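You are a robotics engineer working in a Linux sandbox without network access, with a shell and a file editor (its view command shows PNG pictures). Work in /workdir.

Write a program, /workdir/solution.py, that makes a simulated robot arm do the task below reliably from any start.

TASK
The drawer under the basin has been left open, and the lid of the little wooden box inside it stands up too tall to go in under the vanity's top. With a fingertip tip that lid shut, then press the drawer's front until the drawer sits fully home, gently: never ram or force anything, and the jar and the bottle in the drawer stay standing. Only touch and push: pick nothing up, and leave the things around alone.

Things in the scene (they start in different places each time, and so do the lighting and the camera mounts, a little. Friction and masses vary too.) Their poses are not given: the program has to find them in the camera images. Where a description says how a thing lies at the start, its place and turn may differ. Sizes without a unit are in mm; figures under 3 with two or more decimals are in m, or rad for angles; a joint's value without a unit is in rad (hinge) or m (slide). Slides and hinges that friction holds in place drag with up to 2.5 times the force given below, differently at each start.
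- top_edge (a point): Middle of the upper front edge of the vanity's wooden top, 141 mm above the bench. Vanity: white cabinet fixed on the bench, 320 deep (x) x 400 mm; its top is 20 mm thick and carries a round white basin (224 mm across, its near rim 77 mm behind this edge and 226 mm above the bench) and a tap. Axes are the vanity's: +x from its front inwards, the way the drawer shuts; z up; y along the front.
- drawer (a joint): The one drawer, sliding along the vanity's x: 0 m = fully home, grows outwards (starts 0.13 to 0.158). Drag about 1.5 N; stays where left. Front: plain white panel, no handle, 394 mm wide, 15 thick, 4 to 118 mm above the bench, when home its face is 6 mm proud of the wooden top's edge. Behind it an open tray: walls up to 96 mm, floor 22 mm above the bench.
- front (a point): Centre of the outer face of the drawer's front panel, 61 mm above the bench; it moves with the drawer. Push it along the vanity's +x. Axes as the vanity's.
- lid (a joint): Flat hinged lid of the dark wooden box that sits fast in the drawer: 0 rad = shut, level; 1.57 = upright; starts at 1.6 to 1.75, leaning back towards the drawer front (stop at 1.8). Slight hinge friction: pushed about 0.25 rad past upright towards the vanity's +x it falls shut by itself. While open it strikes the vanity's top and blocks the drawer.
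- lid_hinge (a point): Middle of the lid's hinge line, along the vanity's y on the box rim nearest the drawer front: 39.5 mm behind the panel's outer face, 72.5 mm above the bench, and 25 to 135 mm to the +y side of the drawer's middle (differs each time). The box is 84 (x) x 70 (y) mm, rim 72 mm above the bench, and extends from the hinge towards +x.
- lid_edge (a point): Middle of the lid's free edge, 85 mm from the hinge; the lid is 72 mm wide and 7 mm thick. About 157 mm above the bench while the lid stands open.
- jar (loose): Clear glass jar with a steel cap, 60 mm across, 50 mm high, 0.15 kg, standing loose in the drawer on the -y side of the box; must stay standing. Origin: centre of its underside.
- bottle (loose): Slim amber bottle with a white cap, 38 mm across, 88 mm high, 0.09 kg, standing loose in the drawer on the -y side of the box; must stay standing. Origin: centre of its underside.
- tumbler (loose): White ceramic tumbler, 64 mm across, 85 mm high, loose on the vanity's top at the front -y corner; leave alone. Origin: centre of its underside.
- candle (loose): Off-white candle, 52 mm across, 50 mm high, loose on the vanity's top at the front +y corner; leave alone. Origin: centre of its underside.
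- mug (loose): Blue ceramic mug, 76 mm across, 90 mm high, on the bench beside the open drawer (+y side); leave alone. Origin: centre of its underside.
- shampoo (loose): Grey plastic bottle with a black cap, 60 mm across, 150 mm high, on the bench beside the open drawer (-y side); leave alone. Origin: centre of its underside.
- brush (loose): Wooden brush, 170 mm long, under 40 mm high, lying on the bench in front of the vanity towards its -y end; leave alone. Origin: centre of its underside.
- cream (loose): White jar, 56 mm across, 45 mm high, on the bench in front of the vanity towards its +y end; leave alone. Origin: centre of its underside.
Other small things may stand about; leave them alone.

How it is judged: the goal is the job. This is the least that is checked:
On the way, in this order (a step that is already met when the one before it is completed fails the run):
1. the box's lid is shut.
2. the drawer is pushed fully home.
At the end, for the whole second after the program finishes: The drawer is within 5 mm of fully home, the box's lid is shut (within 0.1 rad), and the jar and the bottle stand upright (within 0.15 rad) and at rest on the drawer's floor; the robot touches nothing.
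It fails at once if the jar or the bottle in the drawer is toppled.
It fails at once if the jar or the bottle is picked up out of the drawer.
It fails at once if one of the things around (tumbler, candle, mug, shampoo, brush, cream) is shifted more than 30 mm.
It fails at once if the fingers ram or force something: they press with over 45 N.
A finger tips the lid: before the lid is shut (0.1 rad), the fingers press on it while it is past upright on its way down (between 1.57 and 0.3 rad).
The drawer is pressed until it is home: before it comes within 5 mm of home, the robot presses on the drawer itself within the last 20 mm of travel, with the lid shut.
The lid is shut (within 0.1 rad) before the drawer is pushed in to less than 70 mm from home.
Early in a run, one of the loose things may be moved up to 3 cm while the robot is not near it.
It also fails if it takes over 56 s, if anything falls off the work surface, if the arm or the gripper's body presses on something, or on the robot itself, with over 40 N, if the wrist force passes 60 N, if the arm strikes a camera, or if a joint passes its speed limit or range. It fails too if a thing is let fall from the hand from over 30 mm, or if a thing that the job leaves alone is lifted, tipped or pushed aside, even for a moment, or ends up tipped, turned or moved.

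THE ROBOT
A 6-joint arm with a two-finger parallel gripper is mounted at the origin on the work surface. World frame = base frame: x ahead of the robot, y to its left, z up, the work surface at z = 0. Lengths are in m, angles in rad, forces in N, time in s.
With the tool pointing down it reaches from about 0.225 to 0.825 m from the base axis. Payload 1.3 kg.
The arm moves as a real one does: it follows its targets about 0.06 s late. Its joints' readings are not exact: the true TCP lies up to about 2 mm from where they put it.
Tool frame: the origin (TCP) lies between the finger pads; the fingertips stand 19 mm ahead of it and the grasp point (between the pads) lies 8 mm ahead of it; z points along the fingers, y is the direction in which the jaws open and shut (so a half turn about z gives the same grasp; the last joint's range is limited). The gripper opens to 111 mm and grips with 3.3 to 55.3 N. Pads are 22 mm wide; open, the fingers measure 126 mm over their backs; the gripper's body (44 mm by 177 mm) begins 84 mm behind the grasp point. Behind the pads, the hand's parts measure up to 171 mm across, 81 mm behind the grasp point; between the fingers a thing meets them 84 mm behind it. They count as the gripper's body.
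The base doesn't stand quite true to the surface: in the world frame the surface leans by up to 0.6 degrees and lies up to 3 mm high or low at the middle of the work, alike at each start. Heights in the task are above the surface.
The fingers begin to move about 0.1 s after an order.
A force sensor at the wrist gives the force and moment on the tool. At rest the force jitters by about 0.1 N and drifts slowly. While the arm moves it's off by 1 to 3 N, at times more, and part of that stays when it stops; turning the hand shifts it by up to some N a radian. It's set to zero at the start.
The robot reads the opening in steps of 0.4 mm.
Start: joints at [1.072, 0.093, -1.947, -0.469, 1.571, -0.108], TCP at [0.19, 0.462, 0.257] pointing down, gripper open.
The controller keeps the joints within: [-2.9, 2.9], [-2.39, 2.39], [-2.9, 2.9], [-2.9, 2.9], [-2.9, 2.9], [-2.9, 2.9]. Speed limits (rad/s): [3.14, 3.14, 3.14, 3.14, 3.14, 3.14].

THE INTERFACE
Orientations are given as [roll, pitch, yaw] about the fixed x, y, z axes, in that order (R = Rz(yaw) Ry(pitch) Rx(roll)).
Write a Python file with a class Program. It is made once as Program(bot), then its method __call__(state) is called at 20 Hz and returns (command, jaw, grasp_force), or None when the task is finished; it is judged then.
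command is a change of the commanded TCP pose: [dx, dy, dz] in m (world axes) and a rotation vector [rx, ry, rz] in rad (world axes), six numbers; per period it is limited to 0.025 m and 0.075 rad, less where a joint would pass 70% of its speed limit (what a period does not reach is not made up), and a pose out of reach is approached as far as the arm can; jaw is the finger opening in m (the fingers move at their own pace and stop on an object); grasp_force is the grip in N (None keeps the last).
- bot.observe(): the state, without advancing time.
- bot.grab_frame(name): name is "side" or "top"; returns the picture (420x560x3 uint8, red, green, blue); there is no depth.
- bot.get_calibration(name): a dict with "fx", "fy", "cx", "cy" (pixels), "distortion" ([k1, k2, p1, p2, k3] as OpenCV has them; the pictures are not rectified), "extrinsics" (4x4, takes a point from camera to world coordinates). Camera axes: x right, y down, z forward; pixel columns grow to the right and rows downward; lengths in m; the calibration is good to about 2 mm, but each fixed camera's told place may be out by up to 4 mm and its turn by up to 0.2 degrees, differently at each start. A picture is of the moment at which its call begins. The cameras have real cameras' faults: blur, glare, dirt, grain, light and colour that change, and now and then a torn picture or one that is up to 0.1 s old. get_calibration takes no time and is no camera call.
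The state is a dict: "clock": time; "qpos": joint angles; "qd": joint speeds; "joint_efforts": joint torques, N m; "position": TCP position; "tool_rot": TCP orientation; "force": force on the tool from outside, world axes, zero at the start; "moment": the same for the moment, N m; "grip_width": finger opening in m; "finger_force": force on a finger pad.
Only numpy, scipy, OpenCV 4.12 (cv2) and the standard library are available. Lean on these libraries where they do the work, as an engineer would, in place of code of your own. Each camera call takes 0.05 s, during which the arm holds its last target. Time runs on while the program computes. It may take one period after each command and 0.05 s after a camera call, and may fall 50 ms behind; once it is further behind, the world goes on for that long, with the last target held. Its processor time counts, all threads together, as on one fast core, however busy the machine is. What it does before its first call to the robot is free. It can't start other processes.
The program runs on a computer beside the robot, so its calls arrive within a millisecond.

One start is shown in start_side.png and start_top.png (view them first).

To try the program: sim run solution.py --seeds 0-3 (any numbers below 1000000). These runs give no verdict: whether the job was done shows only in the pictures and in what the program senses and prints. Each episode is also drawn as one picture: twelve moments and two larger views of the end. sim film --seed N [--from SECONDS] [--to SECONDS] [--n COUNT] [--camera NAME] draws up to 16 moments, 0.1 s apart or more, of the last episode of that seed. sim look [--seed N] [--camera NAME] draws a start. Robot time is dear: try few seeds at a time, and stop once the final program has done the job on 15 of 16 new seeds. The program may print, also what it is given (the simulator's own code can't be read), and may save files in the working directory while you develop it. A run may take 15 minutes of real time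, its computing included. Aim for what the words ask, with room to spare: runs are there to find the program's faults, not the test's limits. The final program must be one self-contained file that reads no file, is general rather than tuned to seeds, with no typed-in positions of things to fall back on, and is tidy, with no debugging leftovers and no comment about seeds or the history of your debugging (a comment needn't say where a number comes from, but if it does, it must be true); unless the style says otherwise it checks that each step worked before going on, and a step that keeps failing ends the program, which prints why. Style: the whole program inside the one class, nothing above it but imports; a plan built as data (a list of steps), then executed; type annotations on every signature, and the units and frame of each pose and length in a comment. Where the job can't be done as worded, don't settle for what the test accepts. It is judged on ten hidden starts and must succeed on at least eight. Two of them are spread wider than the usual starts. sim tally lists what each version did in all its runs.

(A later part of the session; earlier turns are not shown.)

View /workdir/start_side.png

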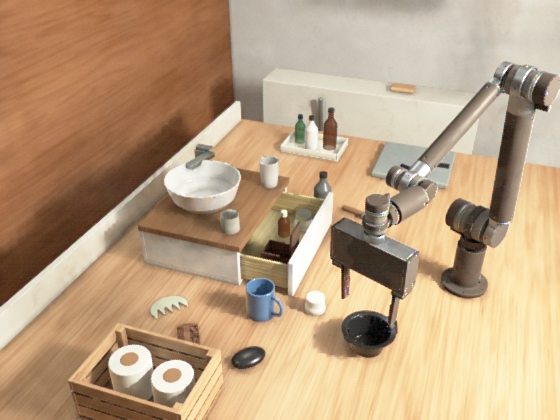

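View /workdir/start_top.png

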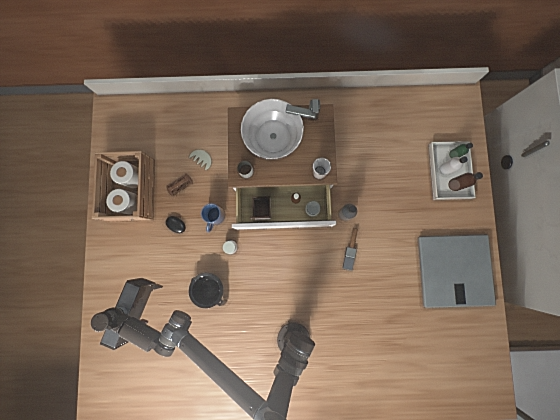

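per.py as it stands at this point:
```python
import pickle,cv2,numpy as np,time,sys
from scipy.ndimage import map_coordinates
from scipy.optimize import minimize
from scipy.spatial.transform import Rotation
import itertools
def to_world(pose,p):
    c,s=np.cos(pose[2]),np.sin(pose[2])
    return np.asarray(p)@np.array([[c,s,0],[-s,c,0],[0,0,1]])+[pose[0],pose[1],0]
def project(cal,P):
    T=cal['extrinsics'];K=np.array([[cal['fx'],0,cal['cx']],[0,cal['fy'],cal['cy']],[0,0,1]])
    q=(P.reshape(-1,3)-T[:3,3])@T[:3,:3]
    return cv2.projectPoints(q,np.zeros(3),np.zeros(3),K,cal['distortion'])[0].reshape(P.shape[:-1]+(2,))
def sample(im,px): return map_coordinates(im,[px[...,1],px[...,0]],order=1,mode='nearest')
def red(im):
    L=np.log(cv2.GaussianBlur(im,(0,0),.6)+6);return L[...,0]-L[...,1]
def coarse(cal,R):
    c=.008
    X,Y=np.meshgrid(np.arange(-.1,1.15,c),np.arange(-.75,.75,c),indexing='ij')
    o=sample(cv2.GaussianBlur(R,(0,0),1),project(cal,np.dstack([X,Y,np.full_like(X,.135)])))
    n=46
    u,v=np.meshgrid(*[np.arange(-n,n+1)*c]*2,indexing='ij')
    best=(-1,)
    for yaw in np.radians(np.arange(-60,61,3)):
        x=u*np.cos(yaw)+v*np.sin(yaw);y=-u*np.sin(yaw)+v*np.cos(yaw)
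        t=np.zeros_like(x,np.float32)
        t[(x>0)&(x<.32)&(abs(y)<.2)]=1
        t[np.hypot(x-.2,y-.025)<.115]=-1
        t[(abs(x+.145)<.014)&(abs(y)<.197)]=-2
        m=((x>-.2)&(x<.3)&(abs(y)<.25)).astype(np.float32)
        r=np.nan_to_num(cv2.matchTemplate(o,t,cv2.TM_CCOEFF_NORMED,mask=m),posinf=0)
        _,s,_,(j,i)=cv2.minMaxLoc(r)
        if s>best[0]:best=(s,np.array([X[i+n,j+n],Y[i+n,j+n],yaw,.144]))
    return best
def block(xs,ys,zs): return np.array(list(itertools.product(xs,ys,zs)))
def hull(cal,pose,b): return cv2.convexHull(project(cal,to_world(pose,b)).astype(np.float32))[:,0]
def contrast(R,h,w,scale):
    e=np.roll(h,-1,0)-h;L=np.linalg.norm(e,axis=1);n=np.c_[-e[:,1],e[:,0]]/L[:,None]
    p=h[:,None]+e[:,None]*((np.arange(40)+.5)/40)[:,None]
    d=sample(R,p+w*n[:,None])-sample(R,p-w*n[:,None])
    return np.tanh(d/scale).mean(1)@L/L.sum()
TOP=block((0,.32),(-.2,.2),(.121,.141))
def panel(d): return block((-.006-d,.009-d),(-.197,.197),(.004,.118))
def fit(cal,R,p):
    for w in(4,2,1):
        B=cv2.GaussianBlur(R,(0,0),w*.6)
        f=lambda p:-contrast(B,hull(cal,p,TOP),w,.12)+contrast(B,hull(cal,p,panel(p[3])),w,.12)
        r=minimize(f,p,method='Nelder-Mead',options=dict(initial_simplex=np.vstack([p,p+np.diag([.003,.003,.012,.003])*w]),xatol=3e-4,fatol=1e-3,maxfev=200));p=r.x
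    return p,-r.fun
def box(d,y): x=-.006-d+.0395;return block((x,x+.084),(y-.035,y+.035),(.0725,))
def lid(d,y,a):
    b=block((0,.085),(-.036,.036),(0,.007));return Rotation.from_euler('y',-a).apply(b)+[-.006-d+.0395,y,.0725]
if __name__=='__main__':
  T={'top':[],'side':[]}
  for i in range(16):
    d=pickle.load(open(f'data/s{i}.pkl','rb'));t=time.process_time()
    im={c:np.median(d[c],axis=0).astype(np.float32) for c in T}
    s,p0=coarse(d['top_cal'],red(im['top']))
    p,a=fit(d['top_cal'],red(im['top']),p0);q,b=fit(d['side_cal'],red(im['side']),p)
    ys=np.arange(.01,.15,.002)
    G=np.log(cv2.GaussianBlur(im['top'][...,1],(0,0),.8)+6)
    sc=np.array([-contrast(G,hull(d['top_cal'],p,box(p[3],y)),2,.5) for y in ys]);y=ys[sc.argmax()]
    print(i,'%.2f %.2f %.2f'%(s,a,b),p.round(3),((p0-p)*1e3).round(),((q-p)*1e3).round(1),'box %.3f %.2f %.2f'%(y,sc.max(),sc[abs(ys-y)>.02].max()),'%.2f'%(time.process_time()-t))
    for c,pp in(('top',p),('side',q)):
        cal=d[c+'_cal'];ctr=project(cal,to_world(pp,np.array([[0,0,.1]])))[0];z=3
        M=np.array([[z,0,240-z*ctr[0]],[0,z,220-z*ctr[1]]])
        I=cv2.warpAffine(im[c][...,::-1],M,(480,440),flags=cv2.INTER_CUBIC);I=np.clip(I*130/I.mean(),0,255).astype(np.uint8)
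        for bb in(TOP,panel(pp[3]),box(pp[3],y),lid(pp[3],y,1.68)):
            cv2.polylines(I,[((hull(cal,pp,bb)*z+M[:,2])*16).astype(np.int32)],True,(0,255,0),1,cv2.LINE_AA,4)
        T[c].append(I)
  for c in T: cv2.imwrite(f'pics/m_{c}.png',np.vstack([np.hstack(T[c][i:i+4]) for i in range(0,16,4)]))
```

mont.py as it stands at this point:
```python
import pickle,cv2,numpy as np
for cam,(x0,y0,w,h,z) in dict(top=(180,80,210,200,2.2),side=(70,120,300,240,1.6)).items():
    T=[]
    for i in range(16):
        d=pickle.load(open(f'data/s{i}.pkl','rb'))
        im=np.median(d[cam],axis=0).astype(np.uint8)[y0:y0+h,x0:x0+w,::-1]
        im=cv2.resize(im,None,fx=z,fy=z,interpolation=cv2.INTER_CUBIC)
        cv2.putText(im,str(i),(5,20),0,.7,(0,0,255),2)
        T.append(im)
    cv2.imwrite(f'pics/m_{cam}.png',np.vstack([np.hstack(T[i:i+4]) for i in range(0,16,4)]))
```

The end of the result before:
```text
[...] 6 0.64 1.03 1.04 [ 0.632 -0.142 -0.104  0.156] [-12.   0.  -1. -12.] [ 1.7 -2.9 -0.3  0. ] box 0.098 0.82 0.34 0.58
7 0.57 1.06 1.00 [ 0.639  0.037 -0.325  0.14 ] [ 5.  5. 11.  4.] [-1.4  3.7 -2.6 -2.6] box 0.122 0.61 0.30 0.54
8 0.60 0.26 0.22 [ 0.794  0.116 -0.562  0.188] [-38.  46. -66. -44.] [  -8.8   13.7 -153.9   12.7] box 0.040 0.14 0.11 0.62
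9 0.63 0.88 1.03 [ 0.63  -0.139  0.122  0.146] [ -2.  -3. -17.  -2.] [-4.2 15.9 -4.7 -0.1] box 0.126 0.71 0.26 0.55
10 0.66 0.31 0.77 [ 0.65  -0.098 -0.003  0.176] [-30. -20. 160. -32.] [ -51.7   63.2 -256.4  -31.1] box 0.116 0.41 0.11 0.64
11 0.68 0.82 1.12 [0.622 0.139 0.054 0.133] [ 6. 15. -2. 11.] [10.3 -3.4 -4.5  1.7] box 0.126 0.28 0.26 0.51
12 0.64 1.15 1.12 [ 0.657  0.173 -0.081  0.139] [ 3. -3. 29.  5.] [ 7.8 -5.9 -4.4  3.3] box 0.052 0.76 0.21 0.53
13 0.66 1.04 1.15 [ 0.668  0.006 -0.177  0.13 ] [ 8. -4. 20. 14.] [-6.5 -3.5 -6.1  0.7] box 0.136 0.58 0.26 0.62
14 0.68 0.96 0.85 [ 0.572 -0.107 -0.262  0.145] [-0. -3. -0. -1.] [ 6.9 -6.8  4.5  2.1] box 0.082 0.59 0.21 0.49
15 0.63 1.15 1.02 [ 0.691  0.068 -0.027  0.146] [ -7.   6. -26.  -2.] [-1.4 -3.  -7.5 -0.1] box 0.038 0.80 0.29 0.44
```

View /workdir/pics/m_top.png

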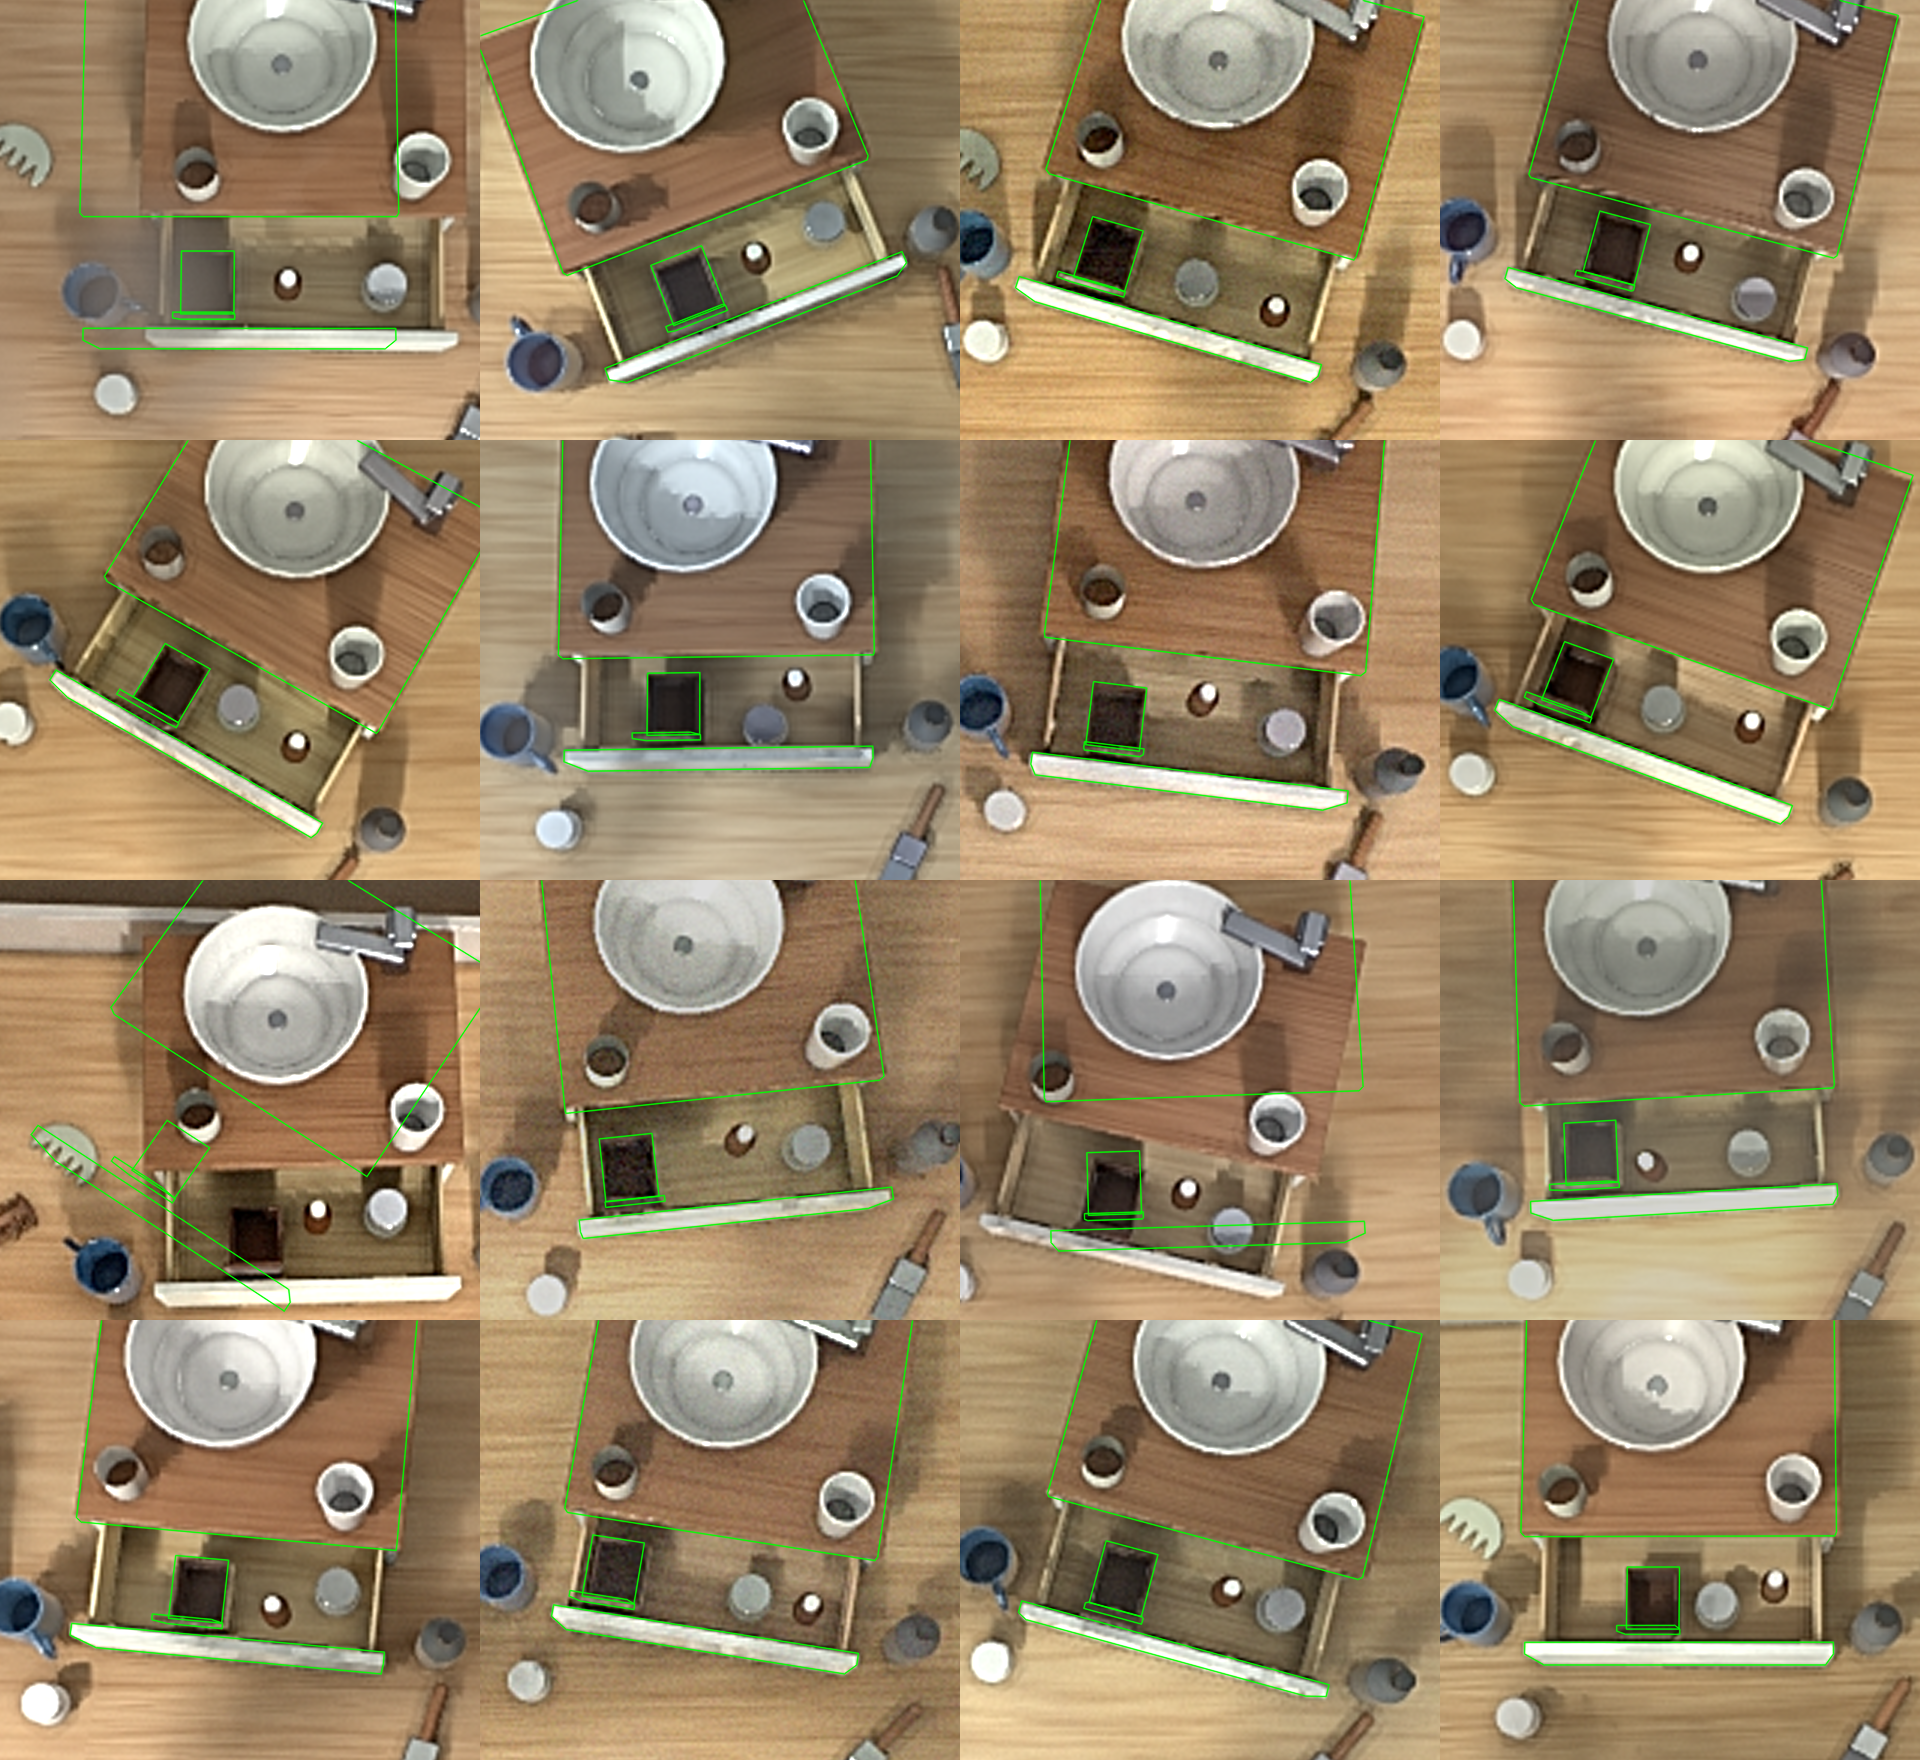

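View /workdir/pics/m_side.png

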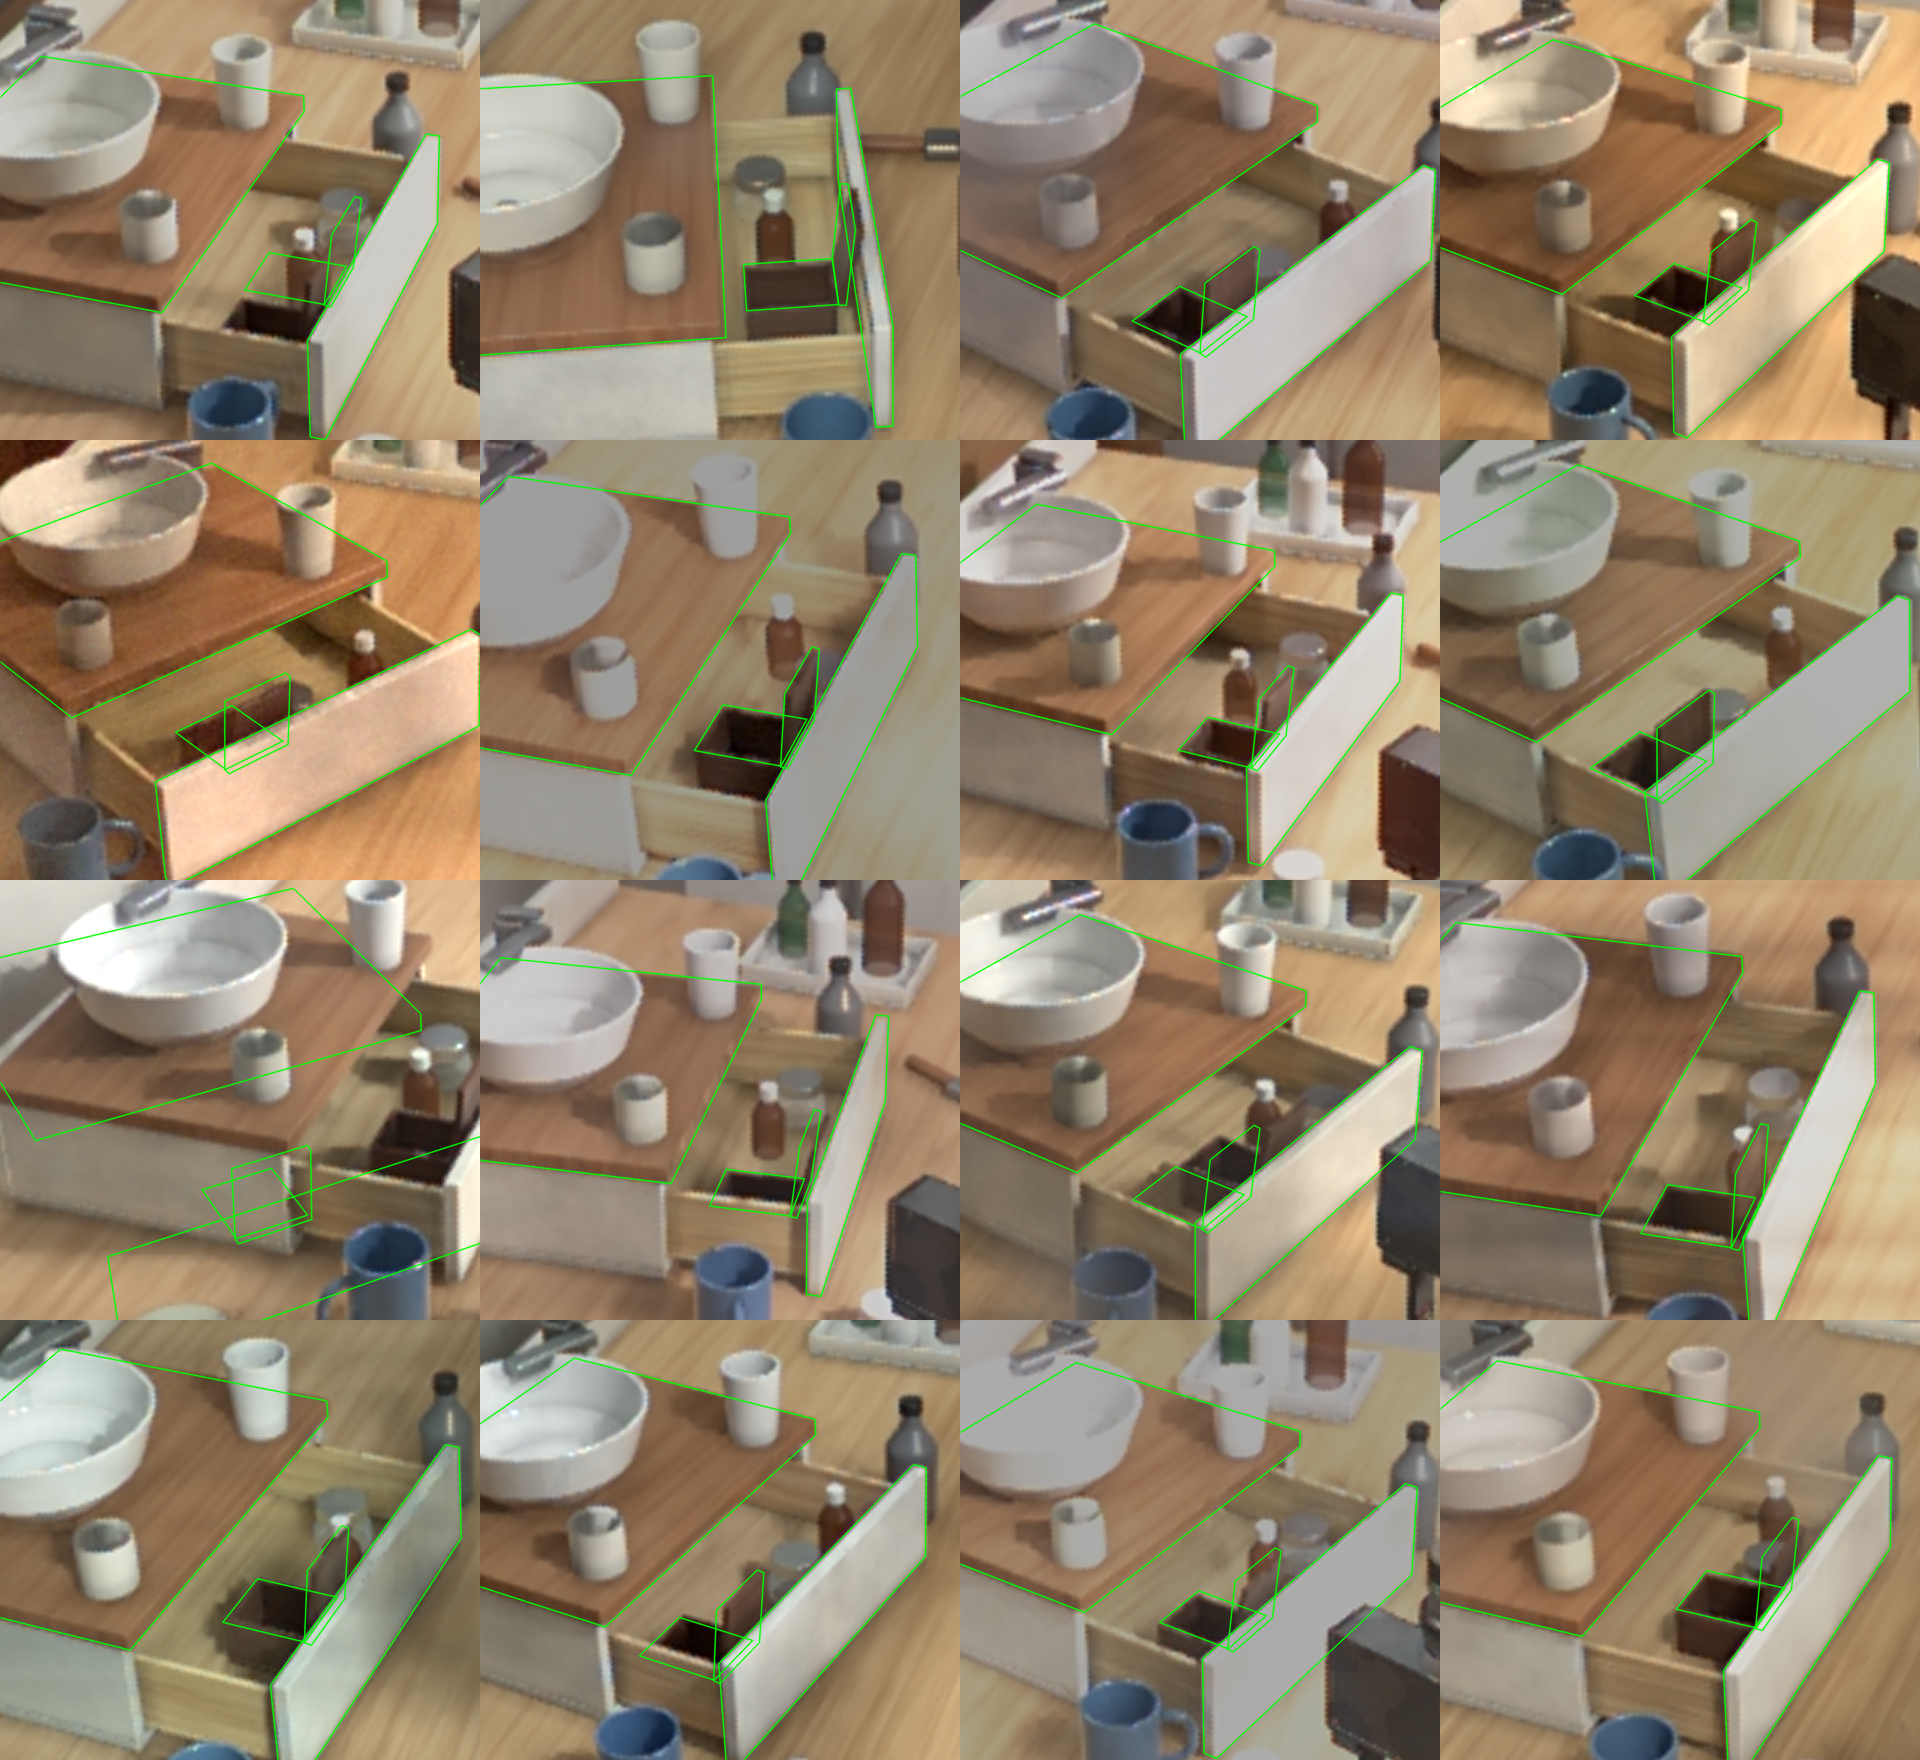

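```bash
cd /workdir; cat > solution.py <<'E'
import itertools
from typing import Any, Callable, Generator, NamedTuple, Optional

import cv2
import numpy as np
from scipy import ndimage, optimize
from scipy.spatial.transform import Rotation


class Program:
    """Tips the box's lid shut with a fingertip, then presses the drawer home.

    Units: m, rad, N and s; picture positions are (column, row) in pixels.
    World frame: the robot's base, z up from the bench.
    Vanity frame: origin on the bench under the middle of the top's front edge,
    +x the way the drawer shuts, z up.
    A "fit" is [x (m), y (m), yaw (rad)] of the vanity frame in the world frame,
    followed by the drawer's opening (m).
    """

    # ([dx, dy, dz] m and rotation vector rad, world axes; jaw m; grip N)
    Command = tuple[np.ndarray, float, float]
    Motion = Generator[Command, None, Any]

    class Step(NamedTuple):
        name: str
        action: Callable[[], Generator]
        check: Callable[[], None]
        tries: int

    class StepFailed(Exception):
        """A step did not work; the message says why."""

    # The furniture: m, vanity frame; a block is (x range, y range, z range).
    TOP = ((0.0, 0.32), (-0.2, 0.2), (0.121, 0.141))
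    FACE_HOME = -0.006  # x of the panel's outer face with the drawer home
    # Parts that move with the drawer: m, vanity axes, x from the panel's outer face.
    PANEL = ((0.0, 0.015), (-0.197, 0.197), (0.004, 0.118))
    HINGE_X, HINGE_Z = 0.0395, 0.0725
    BOX_DEPTH, BOX_WIDTH = 0.084, 0.070
    BOX_Y_RANGE = (0.015, 0.145)  # where the box's middle is looked for
    LID = ((0.0, 0.085), (-0.036, 0.036), (0.0, 0.007))  # shut; m from the hinge's middle
    MEAN_OPENING = 0.144  # m, middle of the drawer's starting range

    # Fingertip heights: m above the bench.
    TRAVEL_Z = 0.22  # over everything on the bench and the open lid
    LID_Z = 0.137  # midway between the panel's top and the open lid's edge
    PRESS_Z = 0.082  # on the panel, above the low things on the bench
    # Fingertip places: m along the vanity's x from the panel's outer face.
    LID_START_X, LID_END_X = -0.025, 0.078
    STANDOFF_X = -0.04
    # The hand: m, tool frame.
    TIP_AHEAD = 0.019  # fingertips ahead of the TCP
    TIP_HALF_WIDTH = 0.011
    TILT = 0.2  # rad; the fingers point forwards so that only their tips touch

    PERIOD = 0.05  # s
    # Speeds: m/s, and rad/s for turning.
    TRAVEL_SPEED, NEAR_SPEED, LID_SPEED = 0.3, 0.15, 0.06
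    PRESS_SPEED, CREEP_SPEED = 0.04, 0.006
    TURN_SPEED = 0.9
    CREEP_ZONE = 0.012  # m either side of where the drawer's stop is expected
    # Forces: N.
    GRIP, BUMP_FORCE, SEAT_FORCE = 10.0, 12.0, 9.0

    def __init__(self, bot: Any) -> None:
        self.bot = bot
        self.cameras = {name: bot.get_calibration(name) for name in ("top", "side")}
        self.state: dict[str, Any] = {}
        self.fits: dict[str, np.ndarray] = {}  # the fit as each camera sees it
        self.fit = np.zeros(4)  # their mean, which the arm goes by
        self.box_y = 0.0  # m, vanity frame
        plan = [
            self.Step("find the drawer and the box", self.shut_fingers, self.survey, 3),
            self.Step("tip the lid shut", self.tip_lid, self.check_lid, 3),
            self.Step("press the drawer home", self.press_drawer, self.check_drawer, 2),
        ]
        self.commands = self.execute(plan)

    def __call__(self, state: dict[str, Any]) -> Optional[Command]:
        self.state = state
        return next(self.commands, None)

    def execute(self, plan: list[Step]) -> Motion:
        """Does and checks each step in turn; stops at one that keeps failing."""
        for step in plan:
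            for attempt in range(1, step.tries + 1):
                try:
                    yield from step.action()
                    step.check()
                    break
                except self.StepFailed as why:
                    print(f"{step.name}, try {attempt} of {step.tries}: {why}")
            else:
                print(f"Stopped: could not {step.name}.")
                return
        print("Done: the lid is shut and the drawer is home.")

    # ---- Actions ----

    def shut_fingers(self) -> Motion:
        yield from self.hold(0.3)

    def tip_lid(self) -> Motion:
        """Strokes the fingertips over the panel and through the top of the lid."""
        face = self.FACE_HOME - self.fit[3]  # m, vanity x
        start, end = face + self.LID_START_X, face + self.LID_END_X
        path = [  # fingertip (m, vanity frame), speed (m/s)
            ((start, self.box_y, self.TRAVEL_Z), self.TRAVEL_SPEED),
            ((start, self.box_y, self.LID_Z), self.NEAR_SPEED),
            ((end, self.box_y, self.LID_Z), self.LID_SPEED),
            ((face + self.HINGE_X, self.box_y, self.TRAVEL_Z), self.NEAR_SPEED),
            ((face + self.STANDOFF_X, -0.1, self.TRAVEL_Z), self.TRAVEL_SPEED),
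        ]
        for tip, speed in path:
            yield from self.move(tip, speed)

    def press_drawer(self) -> Motion:
        """Pushes the panel's middle until the drawer is felt to seat, then backs off."""
        start = self.FACE_HOME - self.fit[3] + self.STANDOFF_X  # m, vanity x
        yield from self.move((start, 0.0, self.TRAVEL_Z), self.TRAVEL_SPEED)
        yield from self.move((start, 0.0, self.PRESS_Z), self.NEAR_SPEED)
        left = yield from self.push_to_stop()
        clear = self.FACE_HOME - left + 2 * self.STANDOFF_X
        yield from self.move((clear, 0.0, self.PRESS_Z), self.NEAR_SPEED)

    def push_to_stop(self) -> Motion:
        """Returns how far (m) short of the expected stop the fingertips ended."""
        inwards = np.array([np.cos(self.fit[2]), np.sin(self.fit[2]), 0.0])  # world axes
        seated, _ = self.tool_pose((self.FACE_HOME - self.TIP_HALF_WIDTH, 0.0, self.PRESS_Z))
        unloaded = self.state["force"].copy()
        speed = 0.0
        for _ in range(int(14.0 / self.PERIOD)):
            left = float((seated - self.state["position"]) @ inwards)
            resistance = (unloaded - self.state["force"]) @ inwards
            if resistance > self.SEAT_FORCE or left < -self.CREEP_ZONE:
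                break
            braking = self.CREEP_SPEED + 2.0 * max(left - self.CREEP_ZONE, 0.0)
            speed = min(speed + 0.1 * self.PERIOD, self.PRESS_SPEED, braking)
            yield self.command(np.r_[inwards * speed * self.PERIOD, np.zeros(3)])
        print("left", left, resistance)
        return left

    # ---- Checks ----

    def survey(self) -> None:
        """Finds the vanity, the drawer's opening and the box in both cameras."""
        pictures = self.photograph()
        redness = {name: self.redness(picture) for name, picture in pictures.items()}
        rough = [self.refine(redness, guess, (3.0,)) for guess in self.guesses(redness["top"])]
        best = rough[int(np.argmax([score for _, score in rough]))][0]
        self.sc = []
        for name in self.cameras:
            self.fits[name], score = self.refine({name: redness[name]}, best, (2.0, 1.0))
            self.sc.append(score)
        self.fit = np.mean(list(self.fits.values()), axis=0)
        self.box_y = self.find_box(pictures)

    def check_lid(self) -> None:
        self.photograph()

    def check_drawer(self) -> None:
        self.photograph()

    # ---- Arm ----

    def command(self, change: np.ndarray) -> Command:
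        return change, 0.0, self.GRIP

    def hold(self, seconds: float) -> Motion:
        for _ in range(round(seconds / self.PERIOD)):
            yield self.command(np.zeros(6))

    def tool_pose(self, tip: tuple[float, float, float]) -> tuple[np.ndarray, Rotation]:
        """TCP position (m) and orientation, world frame, for a fingertip place (m, vanity frame)."""
        turn = Rotation.from_euler("xyz", [np.pi, -self.TILT, self.fit[2]])
        return self.to_world(self.fit, np.array(tip)) - turn.apply([0, 0, self.TIP_AHEAD]), turn

    def pose_error(self, tip: tuple[float, float, float]) -> np.ndarray:
        """Shift (m) and rotation vector (rad), world axes, to a fingertip place (m, vanity frame)."""
        position, turn = self.tool_pose(tip)
        now = Rotation.from_euler("xyz", self.state["tool_rot"])
        return np.r_[position - self.state["position"], (turn * now.inv()).as_rotvec()]

    def move(self, tip: tuple[float, float, float], speed: float) -> Motion:
        """Takes the fingertips straight to a place (m, vanity frame) at a peak speed (m/s)."""
        unloaded = self.state["force"].copy()
        error = self.pose_error(tip)
        for _ in range(3):
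            distance, angle = np.linalg.norm(error.reshape(2, 3), axis=1)
            seconds = np.pi / 2 * max(distance / speed, angle / self.TURN_SPEED, 0.1)
            phases = np.linspace(0.0, np.pi, int(seconds / self.PERIOD) + 2)
            for share in -np.diff(np.cos(phases)) / 2:
                yield self.command(error * share)
                if (unloaded - self.state["force"]) @ error[:3] > self.BUMP_FORCE * distance:
                    raise self.StepFailed("the hand met something on its way")
            yield from self.hold(0.15)
            error = self.pose_error(tip)
            if np.linalg.norm(error[:3]) < 0.003 and np.linalg.norm(error[3:]) < 0.03:
                return
        raise self.StepFailed("the arm did not reach its target")

    # ---- Vision ----

    def photograph(self) -> dict[str, np.ndarray]:
        """A median picture per camera, which drops grain and torn frames."""
        shots = [{name: self.bot.grab_frame(name) for name in self.cameras} for _ in range(5)]
        return {name: np.median([shot[name] for shot in shots], axis=0).astype(np.float32)
                for name in self.cameras}

    @staticmethod
    def log_colour(picture: np.ndarray) -> np.ndarray:
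        return np.log(cv2.GaussianBlur(picture, (0, 0), 0.6) + 6.0)

    def redness(self, picture: np.ndarray) -> np.ndarray:
        """log(red / green): high on the wooden top, low on the white panel, blind to shadow."""
        colour = self.log_colour(picture)
        return colour[..., 0] - colour[..., 1]

    @staticmethod
    def corners(block: tuple) -> np.ndarray:
        return np.array(list(itertools.product(*block)))

    @staticmethod
    def to_world(fit: np.ndarray, points: np.ndarray) -> np.ndarray:
        """Points (m) from the vanity frame to the world frame."""
        return points @ Rotation.from_rotvec([0, 0, fit[2]]).as_matrix().T + [fit[0], fit[1], 0]

    def project(self, camera: str, fit: np.ndarray, points: np.ndarray) -> np.ndarray:
        """Pixels of points (m, vanity frame)."""
        cal = self.cameras[camera]
        mount = np.asarray(cal["extrinsics"])
        lens = np.array([[cal["fx"], 0, cal["cx"]], [0, cal["fy"], cal["cy"]], [0, 0, 1]])
        seen = (self.to_world(fit, points.reshape(-1, 3)) - mount[:3, 3]) @ mount[:3, :3]
        pixels, _ = cv2.projectPoints(seen, np.zeros(3), np.zeros(3), lens, np.asarray(cal["distortion"]))
        return pixels.reshape(points.shape[:-1] + (2,))

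    @staticmethod
    def sample(image: np.ndarray, pixels: np.ndarray) -> np.ndarray:
        return ndimage.map_coordinates(image, [pixels[..., 1], pixels[..., 0]], order=1, mode="nearest")

    def outline_contrast(self, image: np.ndarray, pixels: np.ndarray, reach: float, scale: float) -> float:
        """How much higher (-1 to 1) the image is `reach` pixels inside a convex outline than outside."""
        hull = cv2.convexHull(pixels.astype(np.float32))[:, 0]
        edges = np.roll(hull, -1, axis=0) - hull
        lengths = np.linalg.norm(edges, axis=1)
        inwards = (reach * edges[:, ::-1] * [-1, 1] / lengths[:, None])[:, None]
        spots = hull[:, None] + edges[:, None] * np.linspace(0.01, 0.99, 40)[:, None]
        steps = self.sample(image, spots + inwards) - self.sample(image, spots - inwards)
        return float(np.average(np.tanh(steps / scale).mean(axis=1), weights=lengths))

    def guesses(self, redness: np.ndarray) -> list[np.ndarray]:
        """The likeliest fits in the top picture: a pale strip in front of a red slab."""
        cell = 0.005  # m per cell of a plan view at the panel's height, covering the arm's reach
        xs, ys = np.arange(0.0, 1.2, cell), np.arange(-0.9, 0.9, cell)  # m, world frame turned by the yaw
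        grid = np.stack(np.meshgrid(xs, ys, [self.PANEL[2][1]], indexing="ij"), axis=-1)[:, :, 0]
        plan_view = self.sample(cv2.GaussianBlur(redness, (0, 0), 1.0), self.project("top", np.zeros(4), grid))

        def at(image: np.ndarray, x: float, y: float) -> np.ndarray:
            """The image's value x, y (m, vanity axes) on from each cell."""
            return np.roll(image, (-round(x / cell), -round(y / cell)), axis=(0, 1))

        def along(steps: np.ndarray, length: float, axis: int) -> np.ndarray:
            """Mean edge strength over a length (m)."""
            return ndimage.uniform_filter1d(np.tanh(steps / 0.12), round(length / cell), axis)

        gap = self.MEAN_OPENING  # m from the strip's middle to the slab
        scores, fits = [], []
        for degrees in range(-60, 61, 2):
            turn = cv2.getRotationMatrix2D((-ys[0] / cell, 0.0), -degrees, 1.0)
            view = cv2.warpAffine(plan_view, turn, plan_view.shape[::-1], borderMode=cv2.BORDER_REPLICATE)
            strip = along(np.minimum(at(view, 0.025, 0), at(view, -0.025, 0)) - view, 0.394, 1)
            front = along(at(view, 0.01, 0) - at(view, -0.01, 0), 0.4, 1)
            front = ndimage.maximum_filter1d(front, round(0.045 / cell), 0)
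            flank = along(at(view, 0, 0.01) - at(view, 0, -0.01), 0.3, 0)
            score = strip + (at(front, gap, 0) + at(flank, gap + 0.16, -0.2) - at(flank, gap + 0.16, 0.2)) / 2
            row, column = np.unravel_index(np.argmax(score), score.shape)
            yaw = np.radians(degrees)
            x, y, _ = self.to_world(np.array([0, 0, yaw]), np.array([xs[row] + gap, ys[column], 0]))
            scores.append(score[row, column])
            fits.append(np.array([x, y, yaw, self.MEAN_OPENING]))
        self.gs = np.array(scores)
        return [fits[index] for index in np.argsort(scores)[-3:]]

    def match(self, redness: dict[str, np.ndarray], fit: np.ndarray, reach: float) -> float:
        """How well (up to 2 per camera) the top's and the panel's outlines lie on the pictures."""
        panel = self.corners(self.PANEL) + [self.FACE_HOME - fit[3], 0, 0]
        blocks = np.stack([self.corners(self.TOP), panel])
        total = 0.0
        for name, image in redness.items():
            wood, white = self.project(name, fit, blocks)
            total += self.outline_contrast(image, wood, reach, 0.12) - self.outline_contrast(image, white, reach, 0.12)
        return total

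    def refine(self, redness: dict[str, np.ndarray], fit: np.ndarray,
               reaches: tuple[float, ...]) -> tuple[np.ndarray, float]:
        """The best fit nearby and its match, at each of the scales `reaches` (pixels) in turn."""
        def mismatch(trial: np.ndarray, images: dict[str, np.ndarray], reach: float) -> float:
            return -self.match(images, trial, reach)

        for reach in reaches:
            images = {name: cv2.GaussianBlur(image, (0, 0), 0.6 * reach) for name, image in redness.items()}
            simplex = np.vstack([fit, fit + reach * np.diag([0.003, 0.003, 0.012, 0.003])])
            result = optimize.minimize(mismatch, fit, (images, reach), method="Nelder-Mead", options={
                "initial_simplex": simplex, "xatol": 3e-4 * reach, "fatol": 1e-3, "maxfev": 200})
            fit = result.x
        return fit, -result.fun

    def find_box(self, pictures: dict[str, np.ndarray]) -> float:
        """The middle of the dark box (m along the vanity's y)."""
        places = np.arange(*self.BOX_Y_RANGE, 0.002)
        half = self.BOX_WIDTH / 2

        def shade(camera: str, low: float, high: float) -> np.ndarray:
            """Brightness at rim height from `low` to `high` (m, vanity y) beside each place."""
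            fit = self.fits[camera]
            xs = self.FACE_HOME - fit[3] + self.HINGE_X + self.BOX_DEPTH * np.linspace(0.3, 0.95, 12)
            patch = self.corners((xs, np.linspace(low, high, 12), (self.HINGE_Z,)))
            points = patch + places[:, None, None] * [0, 1, 0]
            return self.sample(self.log_colour(pictures[camera])[..., 1], self.project(camera, fit, points)).mean(axis=1)

        above = (shade("top", -half - 0.015, -half) + shade("top", half, half + 0.015)) / 2 - shade("top", -half, half)
        aside = shade("side", -half - 0.025, -half) - shade("side", -half, 0.0)
        self.bx = places, above, aside
        return float(places[np.argmax(above + aside / 2)])
E
cat > off.py <<'E'
import pickle,numpy as np,time,glob,sys
from solution import Program
class Bot:
    def __init__(s,d): s.d=d;s.k={'top':0,'side':0}
    def get_calibration(s,n): return s.d[n+'_cal']
    def grab_frame(s,n): s.k[n]+=1;return s.d[n][s.k[n]%len(s.d[n])]
if __name__=='__main__':
  for i in range(16):
    p=Program(Bot(pickle.load(open(f'data/s{i}.pkl','rb'))));t=time.process_time();p.survey()
    k=p.gs.argmax();y,a,b=p.bx;c=a+b/2
    print(i,'g %.2f %.2f dyaw %.1f'%(p.gs[k],p.gs[abs(np.arange(61)-k)>5].max(),k*2-60-np.degrees(p.fit[2])),np.round(p.sc,2),p.fit.round(3),((p.fits['side']-p.fits['top'])*1e3).round(),'box %.3f top %.3f %.2f side %.3f %.2f  both %.2f %.2f'%(p.box_y,y[a.argmax()],a.max(),y[b.argmax()],b.max(),c.max(),c[abs(y-p.box_y)>.025].max()),'%.2f'%(time.process_time()-t))
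E
python3 off.py
```

```text
0 g 1.54 0.76 dyaw -0.2 [0.96 1.09] [ 0.627 -0.026  0.004  0.152] [-3. 10. -5. -1.] box 0.131 top 0.123 0.13 side 0.133 1.28  both 0.74 0.22 0.61
1 g 1.77 0.91 dyaw -0.7 [1.03 0.92] [0.589 0.131 0.396 0.135] [ 0. -6.  2.  3.] box 0.077 top 0.067 0.39 side 0.081 0.48  both 0.60 0.12 0.59
2 g 1.72 0.72 dyaw 0.5 [1.12 1.03] [ 0.633  0.039 -0.288  0.147] [ 5. -2. -4.  2.] box 0.109 top 0.107 0.84 side 0.115 0.78  both 1.19 0.68 0.54
3 g 1.45 1.04 dyaw 0.5 [0.98 1.04] [ 0.591 -0.068 -0.253  0.131] [10. -7. -3.  6.] box 0.077 top 0.075 0.64 side 0.079 1.12  both 1.18 0.22 0.57
4 g 1.51 0.94 dyaw -0.8 [1.01 1.15] [ 0.656  0.004 -0.545  0.143] [ 7. -3. 12.  2.] box 0.067 top 0.067 0.85 side 0.015 0.30  both 0.89 0.21 0.54
5 g 1.54 0.69 dyaw -0.4 [0.8  0.98] [0.626 0.153 0.008 0.129] [ 2. -1. -1.  2.] box 0.067 top 0.063 0.68 side 0.071 1.43  both 1.32 0.32 0.58
6 g 1.48 1.02 dyaw -0.0 [1.02 1.04] [ 0.633 -0.144 -0.104  0.156] [ 2. -3. -1. -0.] box 0.101 top 0.097 0.65 side 0.105 0.89  both 1.04 0.15 0.60
7 g 1.60 0.80 dyaw 0.7 [1.06 1.  ] [ 0.638  0.039 -0.326  0.138] [-1.  4. -3. -3.] box 0.127 top 0.127 0.74 side 0.129 0.40  both 0.94 0.17 0.54
8 g 1.62 0.81 dyaw -0.6 [1.12 1.03] [0.692 0.025 0.046 0.151] [-2. -4.  5. -0.] box 0.073 top 0.069 0.83 side 0.077 0.68  both 1.14 0.16 0.57
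9 g 1.27 0.82 dyaw 1.2 [0.88 1.03] [ 0.628 -0.131  0.118  0.147] [-6. 16. -5. -2.] box 0.129 top 0.129 0.75 side 0.129 1.11  both 1.30 0.20 0.55
10 g 1.63 0.90 dyaw -1.1 [1.   0.77] [ 0.593 -0.037 -0.261  0.143] [11.  3.  3.  4.] box 0.043 top 0.043 0.85 side 0.049 0.53  both 1.09 0.24 0.54
11 g 1.35 0.68 dyaw -1.0 [0.82 1.12] [0.627 0.138 0.052 0.134] [10. -3. -5.  2.] box 0.133 top 0.143 0.27 side 0.131 0.74  both 0.57 0.24 0.54
12 g 1.75 0.77 dyaw -1.2 [1.15 1.12] [ 0.661  0.17  -0.084  0.14 ] [ 8. -6. -4.  3.] box 0.051 top 0.049 0.72 side 0.051 0.79  both 1.11 0.20 0.57
13 g 1.59 1.00 dyaw 0.3 [1.04 1.15] [ 0.665  0.004 -0.18   0.131] [-6. -4. -6.  1.] box 0.135 top 0.137 0.48 side 0.133 1.30  both 1.13 0.42 0.59
14 g 1.60 1.06 dyaw 0.9 [0.96 0.85] [ 0.576 -0.111 -0.26   0.146] [ 7. -7.  4.  2.] box 0.085 top 0.083 0.52 side 0.091 0.86  both 0.88 0.19 0.55
15 g 1.77 0.74 dyaw -0.3 [1.15 1.01] [ 0.69   0.067 -0.03   0.146] [-1. -3. -7. -0.] box 0.039 top 0.039 0.65 side 0.047 0.93  both 1.06 0.36 0.56
```

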